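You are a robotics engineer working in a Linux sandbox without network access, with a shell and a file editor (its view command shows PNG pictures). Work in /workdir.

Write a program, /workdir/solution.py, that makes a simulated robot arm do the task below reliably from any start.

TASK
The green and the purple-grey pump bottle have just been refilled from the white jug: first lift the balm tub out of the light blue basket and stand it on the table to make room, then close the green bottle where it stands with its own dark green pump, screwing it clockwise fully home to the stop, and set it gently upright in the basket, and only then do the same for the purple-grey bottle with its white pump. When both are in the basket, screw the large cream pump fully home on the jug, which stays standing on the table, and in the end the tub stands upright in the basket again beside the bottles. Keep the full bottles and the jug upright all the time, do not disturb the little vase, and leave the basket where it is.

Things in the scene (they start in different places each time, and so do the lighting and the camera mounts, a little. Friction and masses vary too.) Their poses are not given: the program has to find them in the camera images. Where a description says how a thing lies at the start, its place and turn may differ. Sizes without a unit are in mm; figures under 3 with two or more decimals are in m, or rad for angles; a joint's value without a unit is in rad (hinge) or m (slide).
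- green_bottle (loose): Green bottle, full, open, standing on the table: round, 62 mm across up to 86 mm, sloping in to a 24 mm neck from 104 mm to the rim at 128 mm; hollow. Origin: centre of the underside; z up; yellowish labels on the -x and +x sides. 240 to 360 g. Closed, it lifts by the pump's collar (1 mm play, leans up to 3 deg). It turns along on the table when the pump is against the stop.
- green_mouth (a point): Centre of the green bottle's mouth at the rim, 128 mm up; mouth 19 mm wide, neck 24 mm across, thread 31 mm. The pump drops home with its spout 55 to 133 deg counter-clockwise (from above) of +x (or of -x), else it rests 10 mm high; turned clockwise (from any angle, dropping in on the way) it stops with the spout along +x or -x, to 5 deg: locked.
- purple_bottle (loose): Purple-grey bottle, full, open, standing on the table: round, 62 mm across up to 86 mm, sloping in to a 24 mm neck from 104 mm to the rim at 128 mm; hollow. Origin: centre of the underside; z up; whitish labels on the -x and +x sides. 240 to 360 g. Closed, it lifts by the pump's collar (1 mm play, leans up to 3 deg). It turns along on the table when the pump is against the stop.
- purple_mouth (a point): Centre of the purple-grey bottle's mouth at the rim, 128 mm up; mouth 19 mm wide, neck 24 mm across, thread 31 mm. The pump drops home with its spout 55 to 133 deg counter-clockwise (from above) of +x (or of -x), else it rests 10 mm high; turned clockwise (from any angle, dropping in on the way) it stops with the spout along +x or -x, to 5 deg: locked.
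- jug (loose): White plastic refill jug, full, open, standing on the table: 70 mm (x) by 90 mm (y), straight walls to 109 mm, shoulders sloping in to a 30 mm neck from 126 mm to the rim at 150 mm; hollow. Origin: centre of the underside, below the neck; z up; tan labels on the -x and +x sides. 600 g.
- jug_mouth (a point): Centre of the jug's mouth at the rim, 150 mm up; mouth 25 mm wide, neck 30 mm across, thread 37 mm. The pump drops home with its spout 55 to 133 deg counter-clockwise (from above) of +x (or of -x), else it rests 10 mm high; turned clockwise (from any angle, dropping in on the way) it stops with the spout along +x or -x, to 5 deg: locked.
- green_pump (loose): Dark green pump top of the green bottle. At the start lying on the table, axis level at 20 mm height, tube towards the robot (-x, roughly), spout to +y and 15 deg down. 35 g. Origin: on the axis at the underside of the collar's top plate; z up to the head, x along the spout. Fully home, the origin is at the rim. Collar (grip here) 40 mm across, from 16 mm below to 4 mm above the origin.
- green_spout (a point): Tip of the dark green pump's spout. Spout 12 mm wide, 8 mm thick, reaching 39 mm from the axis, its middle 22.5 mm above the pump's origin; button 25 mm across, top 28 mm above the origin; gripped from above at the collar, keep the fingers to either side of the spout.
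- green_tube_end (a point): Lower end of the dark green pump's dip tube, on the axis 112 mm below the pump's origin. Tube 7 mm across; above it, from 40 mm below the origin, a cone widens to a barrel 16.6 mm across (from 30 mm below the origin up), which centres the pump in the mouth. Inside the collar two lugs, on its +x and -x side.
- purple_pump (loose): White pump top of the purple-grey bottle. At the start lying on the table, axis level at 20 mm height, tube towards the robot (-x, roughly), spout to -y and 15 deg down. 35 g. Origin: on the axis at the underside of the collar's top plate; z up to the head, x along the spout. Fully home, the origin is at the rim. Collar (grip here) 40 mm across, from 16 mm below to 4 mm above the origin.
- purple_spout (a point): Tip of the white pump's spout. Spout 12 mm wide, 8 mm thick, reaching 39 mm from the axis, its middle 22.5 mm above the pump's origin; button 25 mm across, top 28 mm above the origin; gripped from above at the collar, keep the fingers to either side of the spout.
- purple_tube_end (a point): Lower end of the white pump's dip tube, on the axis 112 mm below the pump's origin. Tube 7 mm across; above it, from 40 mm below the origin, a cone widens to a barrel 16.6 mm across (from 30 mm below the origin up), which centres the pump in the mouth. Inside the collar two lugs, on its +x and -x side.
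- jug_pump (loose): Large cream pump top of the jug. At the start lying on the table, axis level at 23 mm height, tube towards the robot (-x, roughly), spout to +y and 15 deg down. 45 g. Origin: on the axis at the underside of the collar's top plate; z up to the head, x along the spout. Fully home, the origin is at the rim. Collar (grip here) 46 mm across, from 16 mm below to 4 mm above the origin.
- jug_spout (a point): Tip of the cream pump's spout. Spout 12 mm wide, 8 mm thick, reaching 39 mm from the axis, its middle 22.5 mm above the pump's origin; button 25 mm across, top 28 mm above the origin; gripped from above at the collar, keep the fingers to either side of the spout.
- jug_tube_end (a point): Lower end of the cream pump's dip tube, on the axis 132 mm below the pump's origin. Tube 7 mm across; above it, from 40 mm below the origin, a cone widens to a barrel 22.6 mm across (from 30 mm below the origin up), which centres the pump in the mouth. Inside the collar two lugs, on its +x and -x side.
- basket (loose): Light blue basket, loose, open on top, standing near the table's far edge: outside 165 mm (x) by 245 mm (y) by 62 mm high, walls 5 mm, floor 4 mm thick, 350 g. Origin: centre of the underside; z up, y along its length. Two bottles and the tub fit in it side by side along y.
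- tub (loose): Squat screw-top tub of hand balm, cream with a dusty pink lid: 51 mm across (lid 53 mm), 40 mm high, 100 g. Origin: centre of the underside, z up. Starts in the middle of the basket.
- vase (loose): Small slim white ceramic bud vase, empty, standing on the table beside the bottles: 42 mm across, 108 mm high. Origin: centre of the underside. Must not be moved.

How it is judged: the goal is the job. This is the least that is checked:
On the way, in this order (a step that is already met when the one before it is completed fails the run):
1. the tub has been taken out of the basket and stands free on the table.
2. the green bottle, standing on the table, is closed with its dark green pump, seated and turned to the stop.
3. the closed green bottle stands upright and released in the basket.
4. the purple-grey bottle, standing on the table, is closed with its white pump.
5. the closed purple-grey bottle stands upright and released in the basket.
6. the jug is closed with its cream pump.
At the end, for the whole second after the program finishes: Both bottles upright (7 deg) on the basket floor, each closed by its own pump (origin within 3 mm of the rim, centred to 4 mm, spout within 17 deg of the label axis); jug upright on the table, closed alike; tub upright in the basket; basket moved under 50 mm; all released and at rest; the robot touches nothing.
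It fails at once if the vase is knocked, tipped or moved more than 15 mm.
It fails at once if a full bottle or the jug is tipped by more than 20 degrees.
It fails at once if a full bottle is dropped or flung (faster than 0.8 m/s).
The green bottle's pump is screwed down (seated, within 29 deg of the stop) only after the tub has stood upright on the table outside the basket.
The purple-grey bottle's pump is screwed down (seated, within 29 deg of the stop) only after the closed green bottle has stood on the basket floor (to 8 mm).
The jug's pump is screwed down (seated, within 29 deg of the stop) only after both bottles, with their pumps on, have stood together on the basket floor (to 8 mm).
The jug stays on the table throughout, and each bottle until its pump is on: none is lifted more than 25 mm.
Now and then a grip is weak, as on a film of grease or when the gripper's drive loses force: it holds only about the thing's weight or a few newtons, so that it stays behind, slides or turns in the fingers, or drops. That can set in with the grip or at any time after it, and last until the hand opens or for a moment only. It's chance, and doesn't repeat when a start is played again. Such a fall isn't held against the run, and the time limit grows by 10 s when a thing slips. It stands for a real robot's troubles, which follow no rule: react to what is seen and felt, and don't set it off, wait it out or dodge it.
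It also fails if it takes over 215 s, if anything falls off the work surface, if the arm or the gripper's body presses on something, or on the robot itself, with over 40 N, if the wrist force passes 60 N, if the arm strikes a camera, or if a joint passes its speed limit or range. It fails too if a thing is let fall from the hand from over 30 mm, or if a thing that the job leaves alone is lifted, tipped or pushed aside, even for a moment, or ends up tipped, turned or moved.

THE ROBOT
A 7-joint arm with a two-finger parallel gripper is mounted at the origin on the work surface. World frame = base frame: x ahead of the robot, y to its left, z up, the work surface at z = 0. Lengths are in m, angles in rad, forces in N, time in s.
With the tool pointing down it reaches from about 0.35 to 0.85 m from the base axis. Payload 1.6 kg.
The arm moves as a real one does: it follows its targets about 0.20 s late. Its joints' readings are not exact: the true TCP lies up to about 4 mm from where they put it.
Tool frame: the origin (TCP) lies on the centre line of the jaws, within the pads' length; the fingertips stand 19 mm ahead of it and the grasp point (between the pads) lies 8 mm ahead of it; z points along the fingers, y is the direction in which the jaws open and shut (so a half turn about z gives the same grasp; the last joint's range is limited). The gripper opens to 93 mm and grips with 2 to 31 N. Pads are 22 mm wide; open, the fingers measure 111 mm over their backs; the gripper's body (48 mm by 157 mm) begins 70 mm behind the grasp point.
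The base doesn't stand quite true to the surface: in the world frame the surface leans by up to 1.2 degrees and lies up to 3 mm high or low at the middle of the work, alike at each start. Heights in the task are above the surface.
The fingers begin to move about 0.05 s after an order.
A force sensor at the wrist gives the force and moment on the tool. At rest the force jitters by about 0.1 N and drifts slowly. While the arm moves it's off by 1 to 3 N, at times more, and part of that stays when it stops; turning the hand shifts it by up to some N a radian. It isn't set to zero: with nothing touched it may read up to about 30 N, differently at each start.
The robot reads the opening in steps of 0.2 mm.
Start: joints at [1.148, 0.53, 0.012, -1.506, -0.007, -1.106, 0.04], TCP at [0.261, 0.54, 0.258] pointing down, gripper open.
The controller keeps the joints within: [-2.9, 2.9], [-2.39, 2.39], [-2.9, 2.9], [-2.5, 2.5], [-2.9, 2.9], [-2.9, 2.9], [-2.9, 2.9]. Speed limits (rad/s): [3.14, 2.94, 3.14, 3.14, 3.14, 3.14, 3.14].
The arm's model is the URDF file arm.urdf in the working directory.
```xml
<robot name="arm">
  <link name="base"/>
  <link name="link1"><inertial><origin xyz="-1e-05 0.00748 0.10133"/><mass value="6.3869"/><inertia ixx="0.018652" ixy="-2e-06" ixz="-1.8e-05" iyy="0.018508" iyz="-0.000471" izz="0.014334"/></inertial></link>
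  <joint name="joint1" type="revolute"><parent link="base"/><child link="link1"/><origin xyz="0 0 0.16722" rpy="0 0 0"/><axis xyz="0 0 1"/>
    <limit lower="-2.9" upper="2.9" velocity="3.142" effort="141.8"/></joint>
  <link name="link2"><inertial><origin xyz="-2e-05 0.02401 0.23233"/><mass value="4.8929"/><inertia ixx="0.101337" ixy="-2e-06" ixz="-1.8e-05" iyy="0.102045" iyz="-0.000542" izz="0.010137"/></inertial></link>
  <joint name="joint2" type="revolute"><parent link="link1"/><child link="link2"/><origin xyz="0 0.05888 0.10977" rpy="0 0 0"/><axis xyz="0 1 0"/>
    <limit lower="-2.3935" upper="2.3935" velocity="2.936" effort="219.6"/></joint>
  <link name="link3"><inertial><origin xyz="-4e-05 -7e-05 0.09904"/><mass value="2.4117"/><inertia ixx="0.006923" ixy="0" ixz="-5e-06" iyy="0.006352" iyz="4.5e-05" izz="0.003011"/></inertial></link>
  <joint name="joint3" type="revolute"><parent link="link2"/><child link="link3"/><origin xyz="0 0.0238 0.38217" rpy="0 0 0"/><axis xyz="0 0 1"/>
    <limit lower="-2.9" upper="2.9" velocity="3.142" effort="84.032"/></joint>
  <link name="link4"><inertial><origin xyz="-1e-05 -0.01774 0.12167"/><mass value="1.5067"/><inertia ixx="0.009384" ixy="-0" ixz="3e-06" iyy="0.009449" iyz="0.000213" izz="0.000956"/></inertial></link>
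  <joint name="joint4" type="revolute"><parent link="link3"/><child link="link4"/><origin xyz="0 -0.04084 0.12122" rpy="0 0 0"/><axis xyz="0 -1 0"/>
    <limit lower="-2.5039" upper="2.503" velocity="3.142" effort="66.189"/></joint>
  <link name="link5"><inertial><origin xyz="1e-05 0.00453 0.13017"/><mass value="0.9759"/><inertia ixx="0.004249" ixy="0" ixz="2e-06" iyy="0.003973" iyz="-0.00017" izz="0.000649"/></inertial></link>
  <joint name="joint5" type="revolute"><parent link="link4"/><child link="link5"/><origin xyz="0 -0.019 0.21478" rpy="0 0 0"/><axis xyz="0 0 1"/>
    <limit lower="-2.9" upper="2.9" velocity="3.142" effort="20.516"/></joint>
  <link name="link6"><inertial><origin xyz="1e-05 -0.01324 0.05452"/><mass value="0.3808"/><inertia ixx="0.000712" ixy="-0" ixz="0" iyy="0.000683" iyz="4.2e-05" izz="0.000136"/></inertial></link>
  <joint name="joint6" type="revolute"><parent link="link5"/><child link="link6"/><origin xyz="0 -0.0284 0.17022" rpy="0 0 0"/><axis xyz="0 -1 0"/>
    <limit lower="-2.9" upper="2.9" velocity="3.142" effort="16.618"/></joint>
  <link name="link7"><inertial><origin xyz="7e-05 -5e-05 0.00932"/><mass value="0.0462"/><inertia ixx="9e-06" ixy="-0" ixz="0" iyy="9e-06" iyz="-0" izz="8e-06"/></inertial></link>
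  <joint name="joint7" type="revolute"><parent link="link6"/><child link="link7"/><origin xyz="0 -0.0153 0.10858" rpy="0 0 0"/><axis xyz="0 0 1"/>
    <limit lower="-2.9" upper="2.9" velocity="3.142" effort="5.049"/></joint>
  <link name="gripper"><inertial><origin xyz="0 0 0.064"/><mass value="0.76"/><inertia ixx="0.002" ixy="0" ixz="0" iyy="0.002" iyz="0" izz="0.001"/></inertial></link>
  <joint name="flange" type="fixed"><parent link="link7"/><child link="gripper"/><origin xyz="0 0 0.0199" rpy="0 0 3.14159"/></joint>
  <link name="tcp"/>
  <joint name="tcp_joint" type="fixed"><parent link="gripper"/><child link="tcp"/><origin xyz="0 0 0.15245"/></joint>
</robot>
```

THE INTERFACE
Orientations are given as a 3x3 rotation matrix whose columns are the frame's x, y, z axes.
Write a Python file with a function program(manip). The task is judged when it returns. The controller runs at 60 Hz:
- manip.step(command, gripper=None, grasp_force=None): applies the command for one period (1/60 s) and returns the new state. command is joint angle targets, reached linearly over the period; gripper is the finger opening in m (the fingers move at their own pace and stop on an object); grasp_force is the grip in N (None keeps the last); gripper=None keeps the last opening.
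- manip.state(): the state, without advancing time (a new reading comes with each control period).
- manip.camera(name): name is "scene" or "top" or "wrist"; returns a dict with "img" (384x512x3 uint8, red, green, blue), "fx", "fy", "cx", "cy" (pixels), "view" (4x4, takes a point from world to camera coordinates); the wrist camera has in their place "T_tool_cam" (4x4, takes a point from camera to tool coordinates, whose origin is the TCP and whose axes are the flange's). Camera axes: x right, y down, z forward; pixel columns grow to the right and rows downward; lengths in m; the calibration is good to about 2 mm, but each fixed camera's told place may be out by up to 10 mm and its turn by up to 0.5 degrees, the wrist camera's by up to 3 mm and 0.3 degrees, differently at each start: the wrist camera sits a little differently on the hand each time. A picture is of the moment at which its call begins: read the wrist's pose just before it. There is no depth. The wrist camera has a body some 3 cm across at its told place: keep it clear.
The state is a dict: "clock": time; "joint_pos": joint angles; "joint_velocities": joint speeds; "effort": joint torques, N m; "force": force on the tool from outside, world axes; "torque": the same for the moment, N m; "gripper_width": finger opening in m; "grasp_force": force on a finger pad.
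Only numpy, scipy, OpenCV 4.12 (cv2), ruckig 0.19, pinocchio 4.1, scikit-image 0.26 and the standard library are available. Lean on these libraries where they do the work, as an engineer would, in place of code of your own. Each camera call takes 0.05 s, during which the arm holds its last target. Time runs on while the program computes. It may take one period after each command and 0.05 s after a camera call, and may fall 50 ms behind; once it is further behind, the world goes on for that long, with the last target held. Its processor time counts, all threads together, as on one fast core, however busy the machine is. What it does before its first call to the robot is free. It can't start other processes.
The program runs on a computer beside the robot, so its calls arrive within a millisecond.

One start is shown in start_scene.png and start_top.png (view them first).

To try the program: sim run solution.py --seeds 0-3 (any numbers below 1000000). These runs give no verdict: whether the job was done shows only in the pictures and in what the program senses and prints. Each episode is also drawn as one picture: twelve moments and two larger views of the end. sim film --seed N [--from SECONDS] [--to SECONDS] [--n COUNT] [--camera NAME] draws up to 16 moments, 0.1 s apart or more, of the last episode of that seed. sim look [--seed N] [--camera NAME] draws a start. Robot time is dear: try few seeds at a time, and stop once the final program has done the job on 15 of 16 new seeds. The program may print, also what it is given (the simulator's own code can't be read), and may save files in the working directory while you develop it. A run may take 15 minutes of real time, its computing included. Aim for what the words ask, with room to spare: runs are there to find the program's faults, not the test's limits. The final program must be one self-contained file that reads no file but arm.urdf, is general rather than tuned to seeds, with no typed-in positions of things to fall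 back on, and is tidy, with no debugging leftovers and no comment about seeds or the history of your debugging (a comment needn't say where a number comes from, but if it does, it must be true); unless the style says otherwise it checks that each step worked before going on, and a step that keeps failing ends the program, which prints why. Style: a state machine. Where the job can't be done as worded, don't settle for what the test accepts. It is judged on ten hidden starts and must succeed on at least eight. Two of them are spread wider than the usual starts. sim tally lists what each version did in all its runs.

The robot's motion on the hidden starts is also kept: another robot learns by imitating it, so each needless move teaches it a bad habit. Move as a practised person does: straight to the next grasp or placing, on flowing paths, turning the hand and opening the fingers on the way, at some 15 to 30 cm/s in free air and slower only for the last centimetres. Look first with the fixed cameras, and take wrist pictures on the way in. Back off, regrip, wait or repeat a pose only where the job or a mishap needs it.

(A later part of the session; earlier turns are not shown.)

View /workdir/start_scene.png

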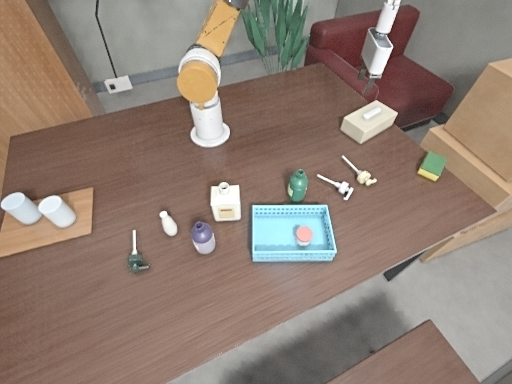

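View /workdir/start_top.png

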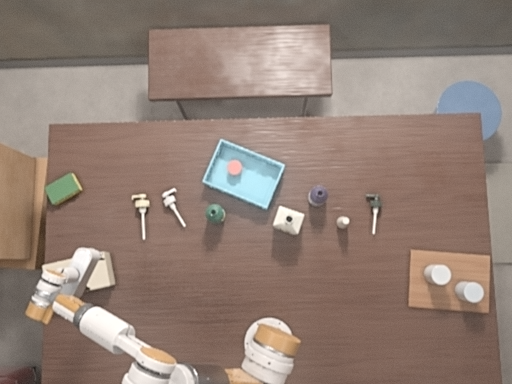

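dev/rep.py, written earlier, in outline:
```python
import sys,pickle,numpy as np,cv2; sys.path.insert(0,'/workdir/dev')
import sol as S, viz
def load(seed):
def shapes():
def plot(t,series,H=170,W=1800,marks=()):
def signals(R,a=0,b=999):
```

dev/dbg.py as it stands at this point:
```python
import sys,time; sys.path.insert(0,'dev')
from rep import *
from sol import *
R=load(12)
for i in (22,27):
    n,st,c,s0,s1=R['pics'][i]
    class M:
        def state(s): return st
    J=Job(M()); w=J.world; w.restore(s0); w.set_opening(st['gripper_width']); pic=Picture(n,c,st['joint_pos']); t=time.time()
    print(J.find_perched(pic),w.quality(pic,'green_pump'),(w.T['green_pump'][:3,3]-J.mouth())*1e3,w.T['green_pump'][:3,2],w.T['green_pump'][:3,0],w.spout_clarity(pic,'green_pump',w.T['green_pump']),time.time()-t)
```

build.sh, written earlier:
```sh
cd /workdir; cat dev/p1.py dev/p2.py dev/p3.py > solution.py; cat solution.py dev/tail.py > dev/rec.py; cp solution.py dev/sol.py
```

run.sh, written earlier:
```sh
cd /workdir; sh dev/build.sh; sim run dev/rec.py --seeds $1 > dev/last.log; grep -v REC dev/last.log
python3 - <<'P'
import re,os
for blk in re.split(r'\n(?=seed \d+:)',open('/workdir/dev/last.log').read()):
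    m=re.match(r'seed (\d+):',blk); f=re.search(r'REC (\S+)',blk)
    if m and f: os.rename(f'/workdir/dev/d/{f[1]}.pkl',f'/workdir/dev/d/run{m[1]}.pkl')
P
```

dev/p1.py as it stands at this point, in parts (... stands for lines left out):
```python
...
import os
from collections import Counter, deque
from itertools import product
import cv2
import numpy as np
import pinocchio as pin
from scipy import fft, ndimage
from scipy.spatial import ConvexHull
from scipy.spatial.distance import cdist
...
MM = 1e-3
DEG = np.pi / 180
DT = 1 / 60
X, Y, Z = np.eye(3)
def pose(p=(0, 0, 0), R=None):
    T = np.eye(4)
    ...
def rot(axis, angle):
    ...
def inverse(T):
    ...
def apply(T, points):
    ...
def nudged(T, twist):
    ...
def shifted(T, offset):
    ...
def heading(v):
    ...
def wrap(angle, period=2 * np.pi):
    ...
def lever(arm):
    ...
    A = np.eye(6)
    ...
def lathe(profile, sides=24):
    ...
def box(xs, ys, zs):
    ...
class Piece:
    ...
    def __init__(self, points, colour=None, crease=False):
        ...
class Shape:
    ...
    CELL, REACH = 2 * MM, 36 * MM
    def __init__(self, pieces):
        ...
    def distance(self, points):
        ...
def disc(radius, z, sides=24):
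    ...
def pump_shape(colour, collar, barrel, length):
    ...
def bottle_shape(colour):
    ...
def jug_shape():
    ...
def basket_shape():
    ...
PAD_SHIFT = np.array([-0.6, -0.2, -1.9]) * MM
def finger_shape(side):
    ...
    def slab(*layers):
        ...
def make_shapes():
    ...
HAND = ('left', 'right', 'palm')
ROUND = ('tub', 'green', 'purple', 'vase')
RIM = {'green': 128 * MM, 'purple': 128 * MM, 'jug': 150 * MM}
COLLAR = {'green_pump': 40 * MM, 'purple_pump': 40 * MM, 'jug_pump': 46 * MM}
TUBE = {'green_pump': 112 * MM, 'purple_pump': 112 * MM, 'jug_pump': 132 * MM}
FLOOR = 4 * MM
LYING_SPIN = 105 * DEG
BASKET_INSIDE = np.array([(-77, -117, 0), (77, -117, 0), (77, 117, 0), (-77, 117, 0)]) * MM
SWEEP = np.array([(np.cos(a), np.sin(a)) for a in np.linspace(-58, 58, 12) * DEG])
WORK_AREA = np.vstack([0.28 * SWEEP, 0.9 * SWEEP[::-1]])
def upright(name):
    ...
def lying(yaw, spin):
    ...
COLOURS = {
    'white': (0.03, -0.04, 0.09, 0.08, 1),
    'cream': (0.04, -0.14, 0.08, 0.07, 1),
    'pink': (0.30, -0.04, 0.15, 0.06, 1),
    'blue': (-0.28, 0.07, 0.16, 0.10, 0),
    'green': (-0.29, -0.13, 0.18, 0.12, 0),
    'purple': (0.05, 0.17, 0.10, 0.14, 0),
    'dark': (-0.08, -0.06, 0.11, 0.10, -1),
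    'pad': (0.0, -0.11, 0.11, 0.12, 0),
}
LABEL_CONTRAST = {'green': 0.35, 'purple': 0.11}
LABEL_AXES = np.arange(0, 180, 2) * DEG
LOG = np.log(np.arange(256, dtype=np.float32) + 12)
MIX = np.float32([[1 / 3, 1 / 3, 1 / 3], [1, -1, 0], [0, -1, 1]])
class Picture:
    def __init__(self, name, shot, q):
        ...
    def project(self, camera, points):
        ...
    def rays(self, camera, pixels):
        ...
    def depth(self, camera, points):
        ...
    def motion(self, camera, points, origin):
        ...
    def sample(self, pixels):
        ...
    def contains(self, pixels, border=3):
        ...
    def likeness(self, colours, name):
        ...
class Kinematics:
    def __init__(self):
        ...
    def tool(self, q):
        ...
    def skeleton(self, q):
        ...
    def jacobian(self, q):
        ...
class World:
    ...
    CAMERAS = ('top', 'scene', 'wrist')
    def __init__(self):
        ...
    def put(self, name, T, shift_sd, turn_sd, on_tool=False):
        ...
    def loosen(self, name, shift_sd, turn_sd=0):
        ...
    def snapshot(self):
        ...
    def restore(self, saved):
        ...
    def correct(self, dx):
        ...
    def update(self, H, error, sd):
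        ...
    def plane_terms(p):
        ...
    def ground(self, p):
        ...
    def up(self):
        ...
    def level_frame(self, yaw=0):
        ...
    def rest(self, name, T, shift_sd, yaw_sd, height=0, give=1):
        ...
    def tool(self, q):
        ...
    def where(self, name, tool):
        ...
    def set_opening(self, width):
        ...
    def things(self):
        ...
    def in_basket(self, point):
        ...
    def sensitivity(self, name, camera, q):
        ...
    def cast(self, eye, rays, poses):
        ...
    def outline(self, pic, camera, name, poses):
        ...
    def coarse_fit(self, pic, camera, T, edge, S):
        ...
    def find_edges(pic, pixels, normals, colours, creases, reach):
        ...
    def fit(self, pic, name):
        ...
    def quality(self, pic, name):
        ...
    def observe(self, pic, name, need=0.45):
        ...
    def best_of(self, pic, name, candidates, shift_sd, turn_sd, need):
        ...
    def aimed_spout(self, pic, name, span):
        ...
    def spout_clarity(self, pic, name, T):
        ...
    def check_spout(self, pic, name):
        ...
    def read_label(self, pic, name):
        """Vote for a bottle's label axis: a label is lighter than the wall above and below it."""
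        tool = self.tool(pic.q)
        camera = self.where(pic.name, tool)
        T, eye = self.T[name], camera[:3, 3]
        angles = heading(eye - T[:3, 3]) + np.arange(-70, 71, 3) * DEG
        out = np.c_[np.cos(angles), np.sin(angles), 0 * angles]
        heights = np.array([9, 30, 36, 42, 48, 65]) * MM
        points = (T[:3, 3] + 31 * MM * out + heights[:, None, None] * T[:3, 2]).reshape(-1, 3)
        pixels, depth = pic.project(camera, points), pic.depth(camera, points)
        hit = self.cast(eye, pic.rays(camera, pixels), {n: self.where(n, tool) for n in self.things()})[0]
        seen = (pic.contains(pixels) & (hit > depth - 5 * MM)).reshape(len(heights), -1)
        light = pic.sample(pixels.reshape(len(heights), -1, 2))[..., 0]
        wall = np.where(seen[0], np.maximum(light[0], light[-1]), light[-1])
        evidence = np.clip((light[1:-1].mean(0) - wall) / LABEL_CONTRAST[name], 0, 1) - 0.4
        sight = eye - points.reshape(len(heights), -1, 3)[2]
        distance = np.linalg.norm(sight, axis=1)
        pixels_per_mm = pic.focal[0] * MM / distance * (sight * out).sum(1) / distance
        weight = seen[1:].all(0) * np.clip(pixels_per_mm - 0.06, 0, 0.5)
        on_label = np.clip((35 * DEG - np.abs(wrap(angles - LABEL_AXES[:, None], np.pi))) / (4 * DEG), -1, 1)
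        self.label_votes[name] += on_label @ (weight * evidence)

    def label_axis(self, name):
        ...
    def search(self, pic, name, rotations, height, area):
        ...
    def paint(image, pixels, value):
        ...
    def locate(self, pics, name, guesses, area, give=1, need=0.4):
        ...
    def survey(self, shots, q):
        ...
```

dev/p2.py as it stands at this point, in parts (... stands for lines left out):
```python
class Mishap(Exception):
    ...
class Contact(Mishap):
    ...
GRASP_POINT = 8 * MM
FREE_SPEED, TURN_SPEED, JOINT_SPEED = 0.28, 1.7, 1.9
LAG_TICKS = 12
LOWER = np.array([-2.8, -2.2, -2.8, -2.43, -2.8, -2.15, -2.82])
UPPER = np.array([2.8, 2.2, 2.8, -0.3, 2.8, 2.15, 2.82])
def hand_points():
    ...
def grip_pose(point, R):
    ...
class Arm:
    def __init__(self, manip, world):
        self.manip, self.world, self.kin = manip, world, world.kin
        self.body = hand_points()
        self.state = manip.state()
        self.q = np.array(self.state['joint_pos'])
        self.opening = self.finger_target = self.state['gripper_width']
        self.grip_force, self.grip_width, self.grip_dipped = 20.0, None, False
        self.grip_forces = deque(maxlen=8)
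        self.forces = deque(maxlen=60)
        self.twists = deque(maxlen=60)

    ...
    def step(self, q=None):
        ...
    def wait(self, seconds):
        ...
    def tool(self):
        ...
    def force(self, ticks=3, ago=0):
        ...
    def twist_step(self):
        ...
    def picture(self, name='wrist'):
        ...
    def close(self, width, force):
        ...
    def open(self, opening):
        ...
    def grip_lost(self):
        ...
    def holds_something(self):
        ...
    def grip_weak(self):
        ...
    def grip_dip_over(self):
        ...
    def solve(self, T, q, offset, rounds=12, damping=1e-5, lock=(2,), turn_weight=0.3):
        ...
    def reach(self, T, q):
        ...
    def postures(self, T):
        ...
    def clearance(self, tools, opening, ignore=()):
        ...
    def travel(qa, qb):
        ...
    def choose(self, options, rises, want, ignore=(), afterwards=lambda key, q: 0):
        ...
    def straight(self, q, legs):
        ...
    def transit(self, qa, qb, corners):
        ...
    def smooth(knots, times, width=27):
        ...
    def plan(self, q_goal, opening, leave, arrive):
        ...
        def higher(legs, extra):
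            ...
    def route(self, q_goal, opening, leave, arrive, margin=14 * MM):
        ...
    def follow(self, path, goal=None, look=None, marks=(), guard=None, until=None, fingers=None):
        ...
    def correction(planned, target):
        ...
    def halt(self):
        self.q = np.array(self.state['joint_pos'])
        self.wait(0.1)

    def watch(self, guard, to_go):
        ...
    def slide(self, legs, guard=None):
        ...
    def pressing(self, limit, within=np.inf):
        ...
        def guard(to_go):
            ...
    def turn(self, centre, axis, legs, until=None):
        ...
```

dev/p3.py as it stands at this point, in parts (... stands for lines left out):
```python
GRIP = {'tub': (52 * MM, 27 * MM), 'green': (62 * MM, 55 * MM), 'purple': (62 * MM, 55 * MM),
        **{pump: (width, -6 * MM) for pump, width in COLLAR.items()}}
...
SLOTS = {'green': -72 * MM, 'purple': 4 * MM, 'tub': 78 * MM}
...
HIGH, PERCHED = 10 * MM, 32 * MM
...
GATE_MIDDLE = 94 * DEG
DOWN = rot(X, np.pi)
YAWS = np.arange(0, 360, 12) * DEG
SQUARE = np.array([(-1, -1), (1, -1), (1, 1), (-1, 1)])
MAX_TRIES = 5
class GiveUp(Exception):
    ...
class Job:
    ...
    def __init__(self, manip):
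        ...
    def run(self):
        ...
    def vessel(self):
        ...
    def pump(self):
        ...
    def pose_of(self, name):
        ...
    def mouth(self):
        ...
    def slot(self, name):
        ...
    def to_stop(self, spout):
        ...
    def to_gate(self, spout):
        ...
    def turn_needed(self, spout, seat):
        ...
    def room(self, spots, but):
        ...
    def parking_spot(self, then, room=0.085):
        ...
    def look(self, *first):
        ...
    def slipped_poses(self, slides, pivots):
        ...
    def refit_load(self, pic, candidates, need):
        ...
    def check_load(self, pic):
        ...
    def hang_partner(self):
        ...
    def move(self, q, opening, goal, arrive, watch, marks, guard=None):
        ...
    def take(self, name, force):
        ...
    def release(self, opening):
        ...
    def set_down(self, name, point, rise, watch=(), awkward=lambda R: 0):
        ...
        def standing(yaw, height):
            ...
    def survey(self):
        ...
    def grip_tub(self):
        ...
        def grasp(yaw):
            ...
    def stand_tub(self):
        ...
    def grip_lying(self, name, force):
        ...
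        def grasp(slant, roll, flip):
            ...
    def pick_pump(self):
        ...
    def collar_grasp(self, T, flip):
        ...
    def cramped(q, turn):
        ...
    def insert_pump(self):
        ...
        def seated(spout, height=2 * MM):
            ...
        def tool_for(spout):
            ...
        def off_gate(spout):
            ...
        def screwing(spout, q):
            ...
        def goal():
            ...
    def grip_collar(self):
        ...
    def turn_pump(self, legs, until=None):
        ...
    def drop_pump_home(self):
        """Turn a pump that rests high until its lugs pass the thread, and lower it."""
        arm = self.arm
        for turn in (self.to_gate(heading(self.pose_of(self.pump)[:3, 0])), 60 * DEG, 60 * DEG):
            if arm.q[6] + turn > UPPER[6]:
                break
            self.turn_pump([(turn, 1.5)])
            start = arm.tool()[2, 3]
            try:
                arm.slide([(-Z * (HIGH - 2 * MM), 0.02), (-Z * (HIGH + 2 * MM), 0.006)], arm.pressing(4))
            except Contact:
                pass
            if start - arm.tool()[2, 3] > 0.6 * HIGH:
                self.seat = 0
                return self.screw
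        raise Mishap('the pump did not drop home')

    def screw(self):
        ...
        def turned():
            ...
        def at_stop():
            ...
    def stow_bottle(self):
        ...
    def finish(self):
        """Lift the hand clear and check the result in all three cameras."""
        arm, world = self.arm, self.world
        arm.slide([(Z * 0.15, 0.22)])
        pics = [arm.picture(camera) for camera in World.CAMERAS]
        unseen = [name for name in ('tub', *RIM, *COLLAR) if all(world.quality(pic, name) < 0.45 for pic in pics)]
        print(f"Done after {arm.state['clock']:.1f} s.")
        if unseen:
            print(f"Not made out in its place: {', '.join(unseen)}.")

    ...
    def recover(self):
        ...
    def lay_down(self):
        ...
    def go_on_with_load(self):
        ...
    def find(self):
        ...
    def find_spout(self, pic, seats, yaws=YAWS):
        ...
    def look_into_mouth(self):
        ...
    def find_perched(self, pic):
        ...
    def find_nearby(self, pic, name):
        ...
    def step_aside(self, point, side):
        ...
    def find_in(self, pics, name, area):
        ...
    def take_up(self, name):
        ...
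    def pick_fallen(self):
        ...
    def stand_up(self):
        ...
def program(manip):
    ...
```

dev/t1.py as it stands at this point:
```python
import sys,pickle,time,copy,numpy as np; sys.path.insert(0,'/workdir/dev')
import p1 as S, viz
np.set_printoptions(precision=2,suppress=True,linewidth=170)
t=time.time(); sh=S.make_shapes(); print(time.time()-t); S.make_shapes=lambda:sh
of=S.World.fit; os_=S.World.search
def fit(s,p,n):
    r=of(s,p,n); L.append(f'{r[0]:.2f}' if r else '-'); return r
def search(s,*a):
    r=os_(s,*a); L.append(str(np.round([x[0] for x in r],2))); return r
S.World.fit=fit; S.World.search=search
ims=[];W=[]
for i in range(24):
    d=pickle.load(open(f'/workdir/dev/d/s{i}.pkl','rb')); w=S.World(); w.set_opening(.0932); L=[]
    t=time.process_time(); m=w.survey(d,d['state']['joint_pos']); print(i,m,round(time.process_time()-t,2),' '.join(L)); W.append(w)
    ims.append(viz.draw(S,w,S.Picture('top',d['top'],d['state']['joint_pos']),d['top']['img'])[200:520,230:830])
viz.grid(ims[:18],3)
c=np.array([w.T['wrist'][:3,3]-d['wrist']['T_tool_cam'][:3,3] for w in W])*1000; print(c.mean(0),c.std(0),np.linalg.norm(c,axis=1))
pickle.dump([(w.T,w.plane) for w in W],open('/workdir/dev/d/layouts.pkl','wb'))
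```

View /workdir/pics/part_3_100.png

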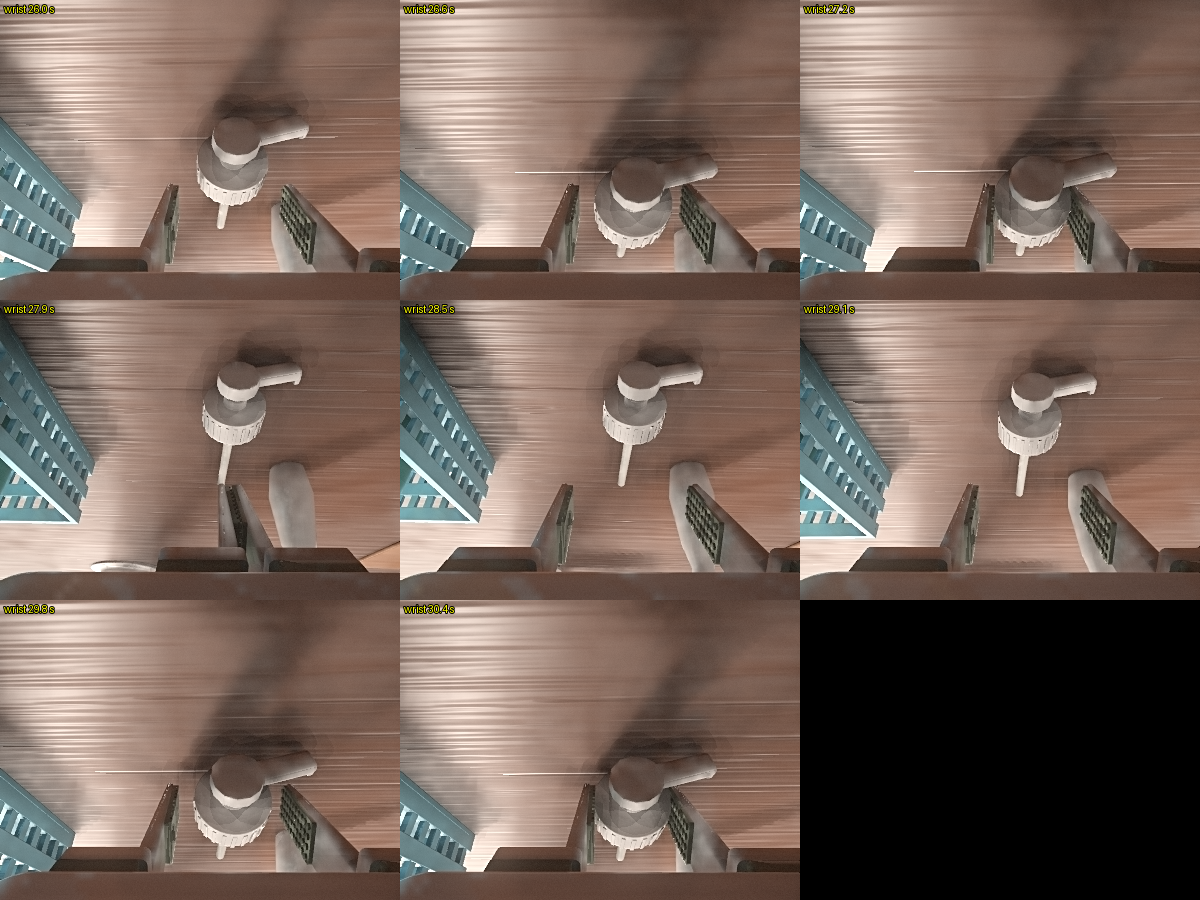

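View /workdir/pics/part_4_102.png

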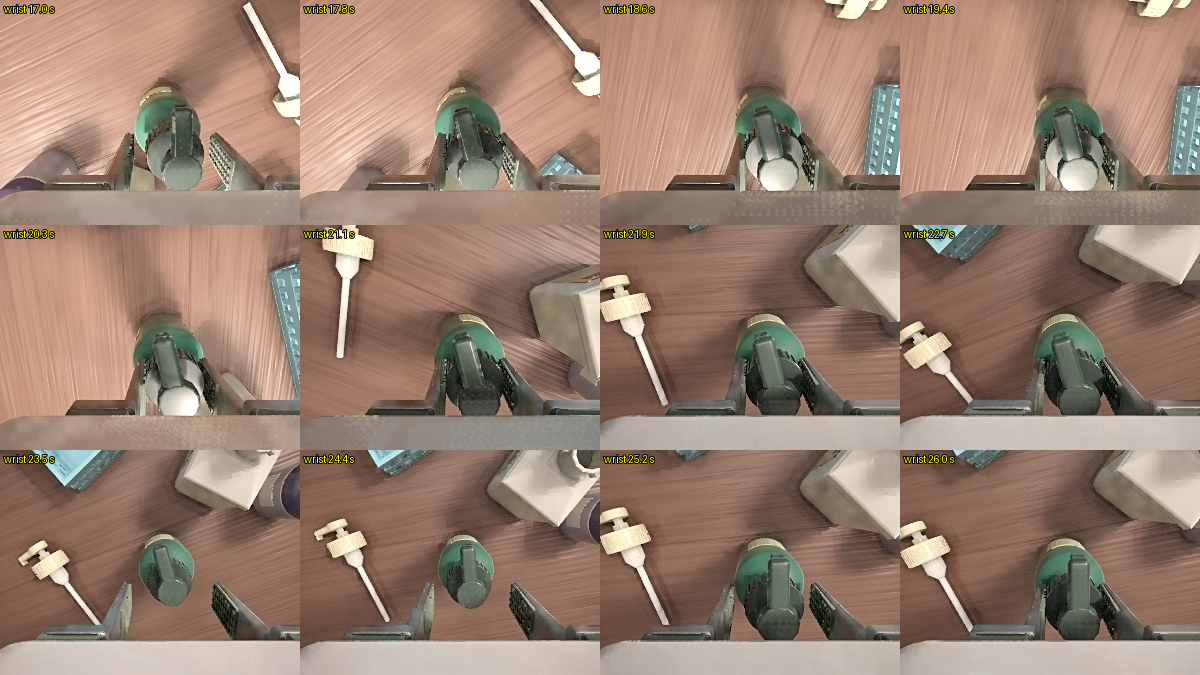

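```bash
cd /workdir && sh dev/run.sh 102 | grep -v drawn; python3 dev/rep.py sig 102 12 27
```

View /workdir/dev/m2.png

```text
seed 102: ran (72.93 s, 1.21 s of it while the program computed)
  peaks (forces smoothed over 0.04 s; joint_speed as a share of its limit): {'wrist_N': 22.71, 'joint_speed': 0.61}
  printed:
    19.3 s: drop_pump_home (green_pump): the hand met something
    23.7 s: drop_pump_home (green_pump): the hand met something
    Done after 71.5 s.
    survey@0.0 grip_tub@0.4 stand_tub@4.3 pick_pump@7.3 insert_pump@10.0 grip_collar@14.6 drop_pump_home@17.4 recover@19.3 find@19.5 grip_collar@20.5 drop_pump_home@22.5 recover@23.7 find@23.9 grip_collar@24.9 screw@26.7 stow_bottle@29.0 pick_pump@32.6 insert_pump@35.6 grip_collar@40.4 screw@43.5 stow_bottle@45.6 pick_pump@49.4 insert_pump@52.7 grip_collar@57.5 screw@62.0 grip_tub@64.2 stand_tub@67.0 finish@70.4
1 run
[(0.4, {'green': 54, 'purple': 68}), (10.0, {'green': 54, 'purple': 68}), (35.6, {'green': 0, 'purple': 74}), (52.7, {'green': 0, 'purple': 66}), (64.2, {'green': 0, 'purple': 66})]
```

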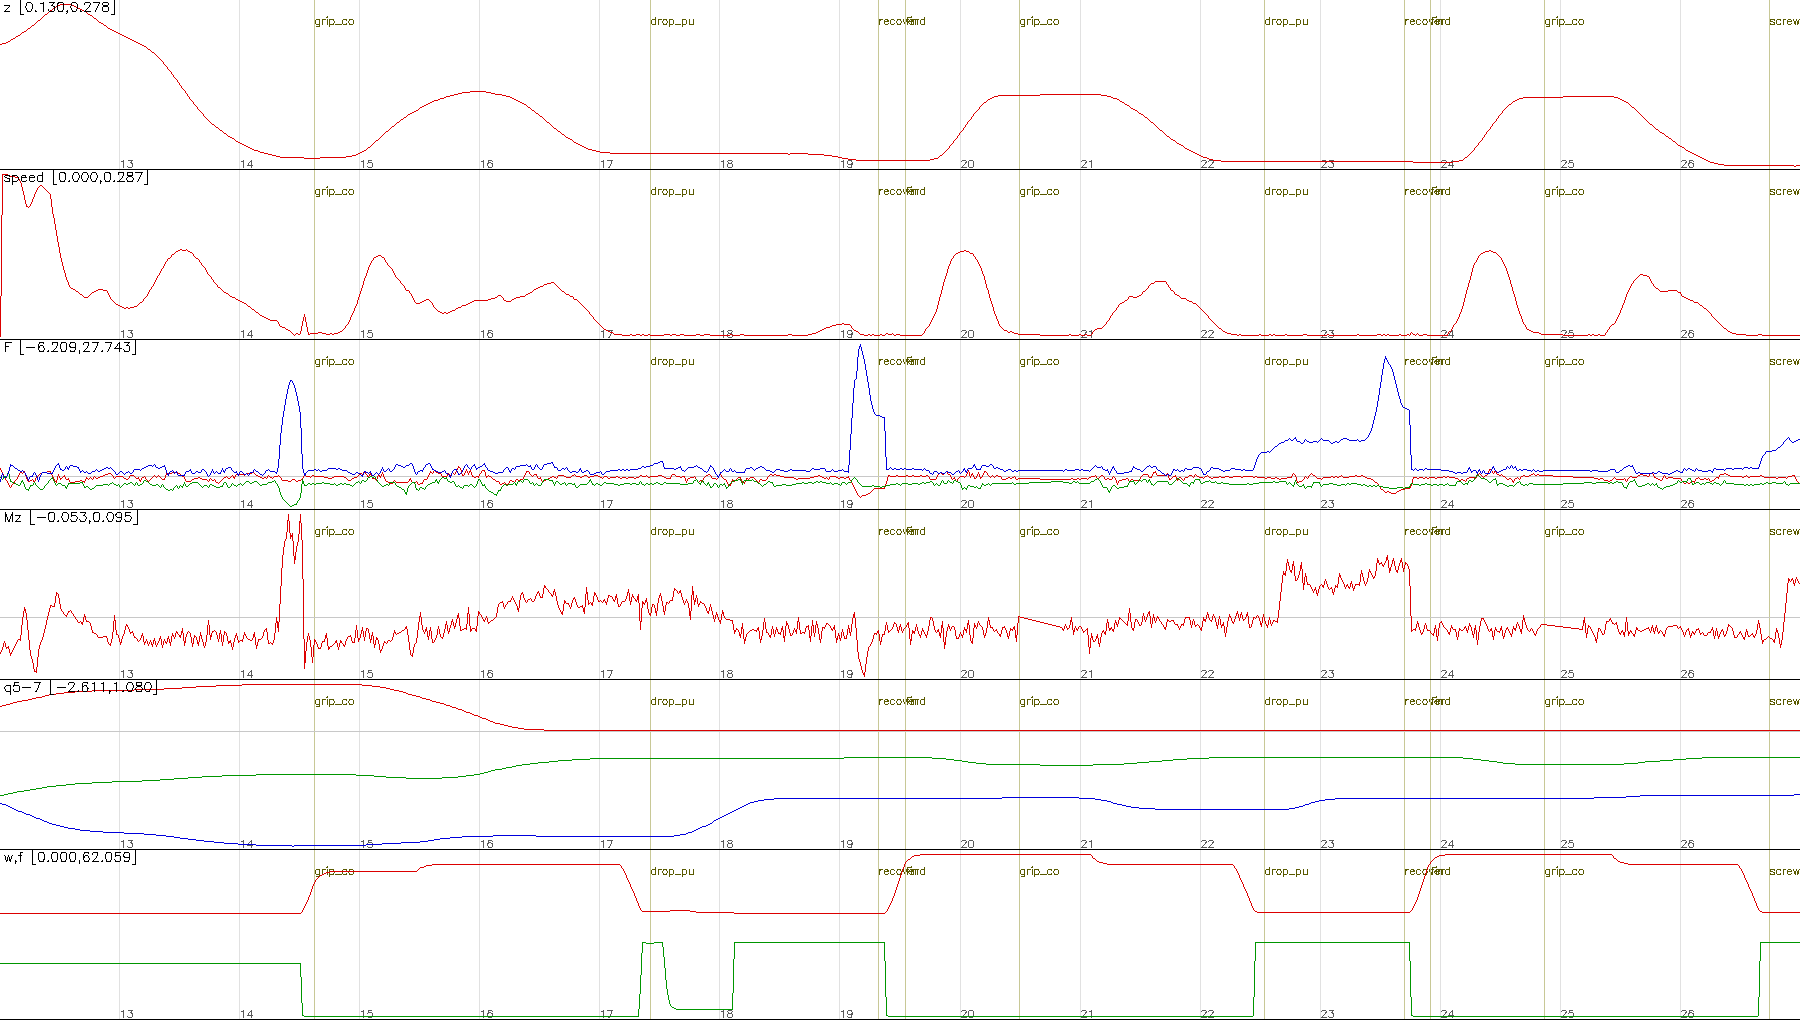

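```bash
cd /workdir && cat > dev/dbg.py <<'P'
import sys,time; sys.path.insert(0,'dev')
from rep import *
from sol import *
R=load(102); w=World(); ims=[]
for i,(n,st,c,s0,s1) in enumerate(R['pics']):
    if st['clock']>27 or s1 is None and i>2: continue
    w.restore(R['pics'][2][4] if i<3 else s1); w.set_opening(st['gripper_width']); pic=Picture(n,c,st['joint_pos'])
    ok=[f[3] for f in R['fits'] if f[0]==i and f[2]=='green']
    w.label_votes['green'][:]=0; w.read_label(pic,'green'); v=w.label_votes['green']
    P=w.where('green_pump',w.tool(pic.q))
    print(i,n,round(st['clock'],1),ok[-1:],v.argmax()*2,v.max().round(2),v[::9].round(1),'h %.1f'%((P[2,3]-w.T['green'][2,3]-.128)*1e3),round(heading(P[:3,0])/DEG))
    if v.any() and len(ims)<12:
        cam=w.where(n,w.tool(pic.q)); p=apply(w.T['green'],np.array([[0,0,.06]])); u=pic.project(cam,p)[0]; r=int(pic.focal[0]*.08/pic.depth(cam,p)[0])
        im=cv2.resize(cv2.getRectSubPix(c['img'],(2*r,2*r),tuple(u)),(300,300),interpolation=cv2.INTER_CUBIC)[...,::-1].copy(); cv2.putText(im,str(i),(3,18),0,.7,(0,255,0)); ims.append(im)
viz.grid(ims,6)
for t in (14.5,17.4,18.5,19.3,22.5,23.7,26.7,28.9):
    s=min((s for q,g,s in R['steps']),key=lambda s:abs(s['clock']-t)); print(t,w.tool(s['joint_pos'])[:3,3]*1e3)
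P
OMP_NUM_THREADS=1 python3 dev/dbg.py
```

View /workdir/dev/m.png

```text
0 top 0.0 [] 0 0.0 [0. 0. 0. 0. 0. 0. 0. 0. 0. 0.] h -111.5 95
1 scene 0.1 [] 54 0.42 [-0.2 -0.2  0.2  0.4  0.3  0.2  0.2  0.2  0.1 -0.1] h -111.5 95
2 wrist 0.1 [np.float32(0.5676802)] 0 0.0 [0. 0. 0. 0. 0. 0. 0. 0. 0. 0.] h -111.5 95
3 wrist 1.7 [None] 0 0.0 [0. 0. 0. 0. 0. 0. 0. 0. 0. 0.] h -111.9 95
4 wrist 2.2 [None] 0 0.0 [0. 0. 0. 0. 0. 0. 0. 0. 0. 0.] h -111.2 95
5 wrist 2.7 [None] 0 0.0 [0. 0. 0. 0. 0. 0. 0. 0. 0. 0.] h -112.2 95
6 wrist 3.0 [None] 0 0.0 [0. 0. 0. 0. 0. 0. 0. 0. 0. 0.] h -112.5 95
7 wrist 4.8 [None] 0 0.0 [0. 0. 0. 0. 0. 0. 0. 0. 0. 0.] h -112.5 95
8 wrist 5.4 [None] 0 0.0 [0. 0. 0. 0. 0. 0. 0. 0. 0. 0.] h -112.5 95
9 wrist 5.7 [None] 0 0.0 [0. 0. 0. 0. 0. 0. 0. 0. 0. 0.] h -112.1 94
10 wrist 6.0 [None] 0 0.0 [0. 0. 0. 0. 0. 0. 0. 0. 0. 0.] h -112.1 94
11 wrist 7.8 [None] 0 0.0 [0. 0. 0. 0. 0. 0. 0. 0. 0. 0.] h -112.4 94
12 wrist 8.2 [None] 0 0.0 [0. 0. 0. 0. 0. 0. 0. 0. 0. 0.] h -112.7 94
13 wrist 8.6 [None] 0 0.0 [0. 0. 0. 0. 0. 0. 0. 0. 0. 0.] h -112.6 94
14 wrist 8.9 [None] 0 0.0 [0. 0. 0. 0. 0. 0. 0. 0. 0. 0.] h -112.7 94
15 wrist 10.5 [None] 0 0.0 [0. 0. 0. 0. 0. 0. 0. 0. 0. 0.] h -99.9 95
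16 wrist 11.7 [np.float32(0.75570315)] 0 4.13 [ 4.1  2.6 -0.2 -2.7 -4.1 -4.1 -3.9 -1.6  2.1  3.8] h 105.5 133
17 wrist 12.1 [np.float32(0.754907)] 0 0.0 [0. 0. 0. 0. 0. 0. 0. 0. 0. 0.] h 113.0 151
18 wrist 12.4 [None] 78 0.59 [ 0.1  0.1  0.2  0.2  0.4  0.3 -0.2 -0.2 -0.5 -0.2] h 134.9 157
19 wrist 12.6 [np.float32(0.63341707)] 0 0.0 [0. 0. 0. 0. 0. 0. 0. 0. 0. 0.] h 147.0 160
20 wrist 12.8 [np.float32(0.5388237)] 0 0.0 [0. 0. 0. 0. 0. 0. 0. 0. 0. 0.] h 132.2 161
21 wrist 15.3 [np.float32(0.75315475)] 0 2.25 [ 2.3  1.7  0.6 -0.4 -1.7 -1.5 -0.5  0.6  1.5  1.8] h 10.3 153
22 wrist 16.1 [np.float32(0.8590587)] 0 0.0 [0. 0. 0. 0. 0. 0. 0. 0. 0. 0.] h 9.8 154
23 wrist 16.5 [np.float32(0.7837143)] 40 0.35 [ 0.3  0.3  0.3  0.1 -0.  -0.  -0.3 -0.3 -0.3 -0.1] h 10.1 154
24 wrist 20.5 [np.float32(0.69943637)] 24 0.65 [ 0.6  0.6  0.7  0.5  0.2 -0.2 -0.5 -0.5 -0.2  0.2] h 5.7 119
25 wrist 21.3 [np.float32(0.6613279)] 0 0.59 [ 0.6  0.5  0.5  0.5  0.2 -0.2 -0.6 -0.5 -0.2  0.2] h 4.2 119
26 wrist 21.6 [np.float32(0.87419224)] 40 0.99 [ 0.4  0.8  1.   1.   0.7  0.2 -0.4 -0.7 -0.6 -0.1] h 3.1 119
27 wrist 24.9 [np.float32(0.6628766)] 44 0.66 [ 0.6  0.6  0.6  0.6  0.2 -0.2 -0.5 -0.5 -0.2  0.2] h -0.1 100
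28 wrist 25.7 [np.float32(0.7850171)] 24 0.86 [ 0.7  0.9  0.9  0.6  0.2 -0.2 -0.6 -0.6 -0.2  0.3] h -0.3 100
29 wrist 25.9 [np.float32(0.7017443)] 26 1.17 [ 1.   1.2  1.1  0.8  0.3 -0.4 -0.9 -0.8 -0.2  0.4] h -0.7 100
14.5 [417.43 111.75 138.65]
17.4 [417.63 118.61 142.72]
18.5 [417.21 118.64 142.27]
19.3 [417.41 118.82 136.77]
22.5 [417.   119.18 135.18]
23.7 [417.16 119.22 135.06]
26.7 [417.48 117.97 131.35]
28.9 [417.49 117.9  131.29]
```

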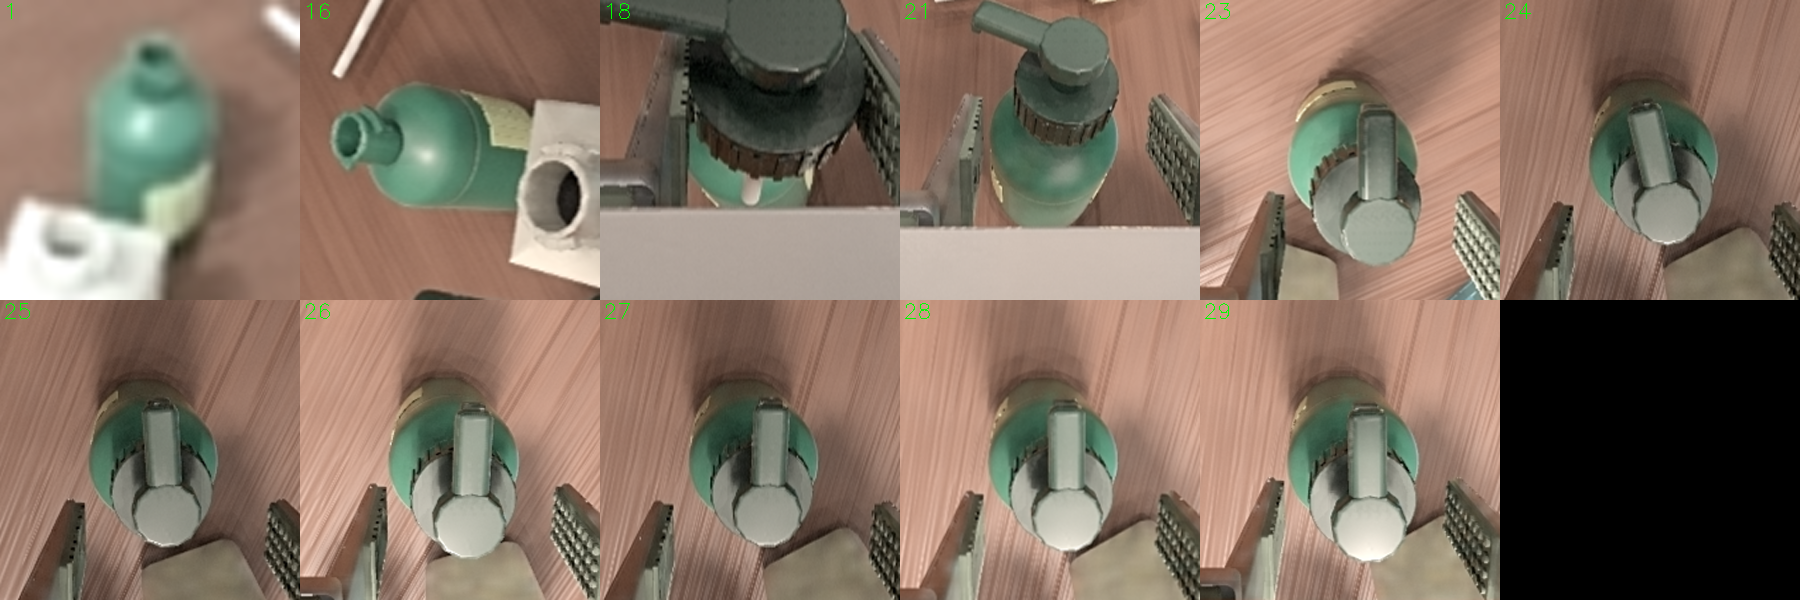

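```bash
cd /workdir && cp dev/sol.py dev/sol_old.py && cat > /tmp/e.py <<'P'
def sub(s,a,b):
    assert s.count(a)==1,(s.count(a),a); return s.replace(a,b)
s=open('dev/p1.py').read()
s=sub(s,'''        wall = np.where(seen[0], np.maximum(light[0], light[-1]), light[-1])
        evidence = np.clip((light[1:-1].mean(0) - wall) / LABEL_CONTRAST[name], 0, 1) - 0.4
''','''        # The wall below the label counts only well clear of anything that stands in front.
        below = seen[0] & seen[1] & ndimage.minimum_filter1d(seen[0], 9)
        wall = np.where(below, np.maximum(light[0], light[-1]), light[-1])
        label = (light * seen)[1:-1].sum(0) / np.maximum(seen[1:-1].sum(0), 1)
        evidence = np.clip((label - wall) / LABEL_CONTRAST[name], 0, 1) - 0.4
''')
s=sub(s,"weight = seen[1:].all(0) * np.clip","weight = seen[-1] * seen[1:-1].mean(0) * np.clip")
open('dev/p1.py','w').write(s)
s=open('dev/p2.py').read()
s=sub(s,'''        self.q = np.array(self.state['joint_pos'])
        self.wait(0.1)
''','''        self.q = np.array(self.state['joint_pos'])
        self.wait(0.1)
        self.forces.clear()
        self.step()
''')
open('dev/p2.py','w').write(s)
s=open('dev/p3.py').read()
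s=sub(s,'''                arm.slide([(-Z * (HIGH - 2 * MM), 0.02), (-Z * (HIGH + 2 * MM), 0.006)], arm.pressing(4))
            except Contact:
                pass
            if start - arm.tool()[2, 3] > 0.6 * HIGH:''','''                arm.slide([(-Z * (HIGH - 1 * MM), 0.012)], arm.pressing(3))
            except Contact:
                arm.slide([(Z * 0.6 * MM, 0.01)])
            if start - arm.tool()[2, 3] > 0.4 * HIGH:''')
s=sub(s,'''        """Lift the hand clear and check the result in all three cameras."""
        arm, world = self.arm, self.world
        arm.slide([(Z * 0.15, 0.22)])
        pics = [arm.picture(camera) for camera in World.CAMERAS]
        unseen = [name for name in ('tub', *RIM, *COLLAR) if all(world.quality(pic, name) < 0.45 for pic in pics)]
        print(f"Done after {arm.state['clock']:.1f} s.")
        if unseen:
            print(f"Not made out in its place: {', '.join(unseen)}.")
''','''        """Lift the hand clear, and check that the tub has stayed in its place."""
        arm = self.arm
        arm.slide([(Z * max(0.18 - arm.tool()[2, 3], 0), 0.22)])
        if not self.world.observe(arm.picture(), 'tub', 0.4):
            raise Mishap('it is not to be seen where it was stood')
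        print(f"Done after {arm.state['clock']:.1f} s.")
''')
open('dev/p3.py','w').write(s)
P
python3 /tmp/e.py; sh dev/build.sh; python3 dev/lint.py; cat > dev/dbg.py <<'P'
import sys,time; sys.path.insert(0,'dev')
from rep import *
from sol import *
import sol_old
def both(w,pic,n):
    o=[]
    for f in (sol_old.World.read_label,World.read_label):
        w.label_votes[n][:]=0; f(w,pic,n); v=w.label_votes[n]; o.append((v.argmax()*2,v.max()))
    return '%s %3d(%.1f) -> %3d(%.1f)'%(n,*o[0],*o[1])
w=World(); R=load(102); n,st,c,s0,s1=R['pics'][1]; w.restore(R['pics'][2][4]); pic=Picture(n,c,st['joint_pos']); print(102,both(w,pic,'green'),both(w,pic,'purple'))
for i in range(24):
    d=pickle.load(open(f'dev/d/s{i}.pkl','rb')); w=World(); q=d['state']['joint_pos']; w.set_opening(.093); w.survey(d,q); pic=Picture('scene',d['scene'],q); print(i,both(w,pic,'green'),both(w,pic,'purple'))
for seed in (4,5,6,7,8,10,11,102):
  R=load(seed)
  for nm in ('green','purple'):
    tot=np.zeros((2,90)); t1=[x[0] for x in R['notes'] if x[1] in('screw','drop_pump_home') and x[2]==[nm]][0]
    for i,(n,st,c,s0,s1) in enumerate(R['pics']):
        if st['clock']<t1 and (i==1 or i>2 and [f for f in R['fits'] if f[0]==i and f[2]==nm and f[3]]):
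            w.restore(R['pics'][2][4] if i<3 else s1); w.set_opening(st['gripper_width']); pic=Picture(n,c,st['joint_pos'])
            for k,f in enumerate((sol_old.World.read_label,World.read_label)): w.label_votes[nm][:]=0; f(w,pic,nm); tot[k]+=w.label_votes[nm]
    print(seed,nm,tot.argmax(1)*2,tot.max(1),end=' | ')
  print()
P
OMP_NUM_THREADS=1 python3 dev/dbg.py
```

```text
102 green  54(0.4) ->  54(0.7) purple  68(1.0) ->  68(1.0)
0 green 134(1.4) -> 134(1.4) purple  94(0.9) ->  94(0.9)
1 green 108(1.3) -> 108(1.3) purple  36(1.3) ->  36(1.3)
2 green 136(1.3) -> 136(1.3) purple 158(1.0) -> 158(1.0)
3 green   8(1.3) ->   8(1.3) purple  32(1.1) ->  32(1.1)
4 green 114(1.0) -> 114(1.0) purple  32(1.2) ->  32(1.2)
5 green   8(1.1) ->   8(1.1) purple  50(1.1) ->  50(1.1)
6 green   4(1.3) ->   4(1.3) purple  10(0.8) ->  10(0.8)
7 green  38(1.1) ->  38(1.1) purple 156(1.4) -> 156(1.4)
8 green 168(1.6) -> 168(1.6) purple 120(1.2) -> 120(1.2)
9 green  32(1.2) ->  32(1.2) purple 138(1.3) -> 138(1.3)
10 green 132(0.7) -> 132(0.7) purple  48(1.2) ->  48(1.2)
11 green  34(1.0) ->  34(1.0) purple  48(1.2) ->  48(1.2)
12 green 162(0.9) -> 162(0.9) purple 166(1.2) -> 166(1.2)
13 green 126(0.7) -> 126(0.7) purple 178(1.3) -> 178(1.3)
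14 green  52(1.0) ->  52(1.0) purple 102(1.1) -> 102(1.1)
15 green  36(1.1) ->  36(1.1) purple 114(1.2) -> 114(1.2)
16 green  42(1.2) ->  42(1.2) purple 122(1.5) -> 122(1.5)
17 green  36(1.1) ->  36(1.1) purple  14(1.4) ->  14(1.4)
18 green  38(1.3) ->  38(1.3) purple  46(1.1) ->  46(1.1)
19 green 148(1.6) -> 148(1.6) purple  74(1.1) ->  74(1.1)
20 green 158(1.3) -> 158(1.3) purple  82(1.0) ->  82(1.0)
21 green  42(1.1) ->  42(1.1) purple 120(1.2) -> 120(1.2)
22 green   4(1.3) ->   4(1.3) purple 154(1.2) -> 154(1.2)
23 green 100(0.8) -> 100(0.8) purple  56(1.1) ->  56(1.1)
4 green [112 112] [11.13 11.23] | 4 purple [30 30] [31.16 31.58] | 
5 green [12 12] [41.44 41.44] | 5 purple [50 50] [80.37 80.67] | 
6 green [8 8] [13.3 13.3] | 6 purple [22 22] [27.75 27.44] | 
7 green [36 36] [20.82 20.81] | 7 purple [158 158] [54.69 54.69] | 
8 green [170 170] [14.28 14.28] | 8 purple [118 118] [19.66 19.63] | 
10 green [134 134] [4.92 4.93] | 10 purple [54 54] [54.23 54.23] | 
11 green [32 32] [4.93 6.76] | 11 purple [52 52] [37.33 37.8 ] | 
102 green [2 0] [6.44 8.89] | 102 purple [66 66] [14.67 14.63] |
```

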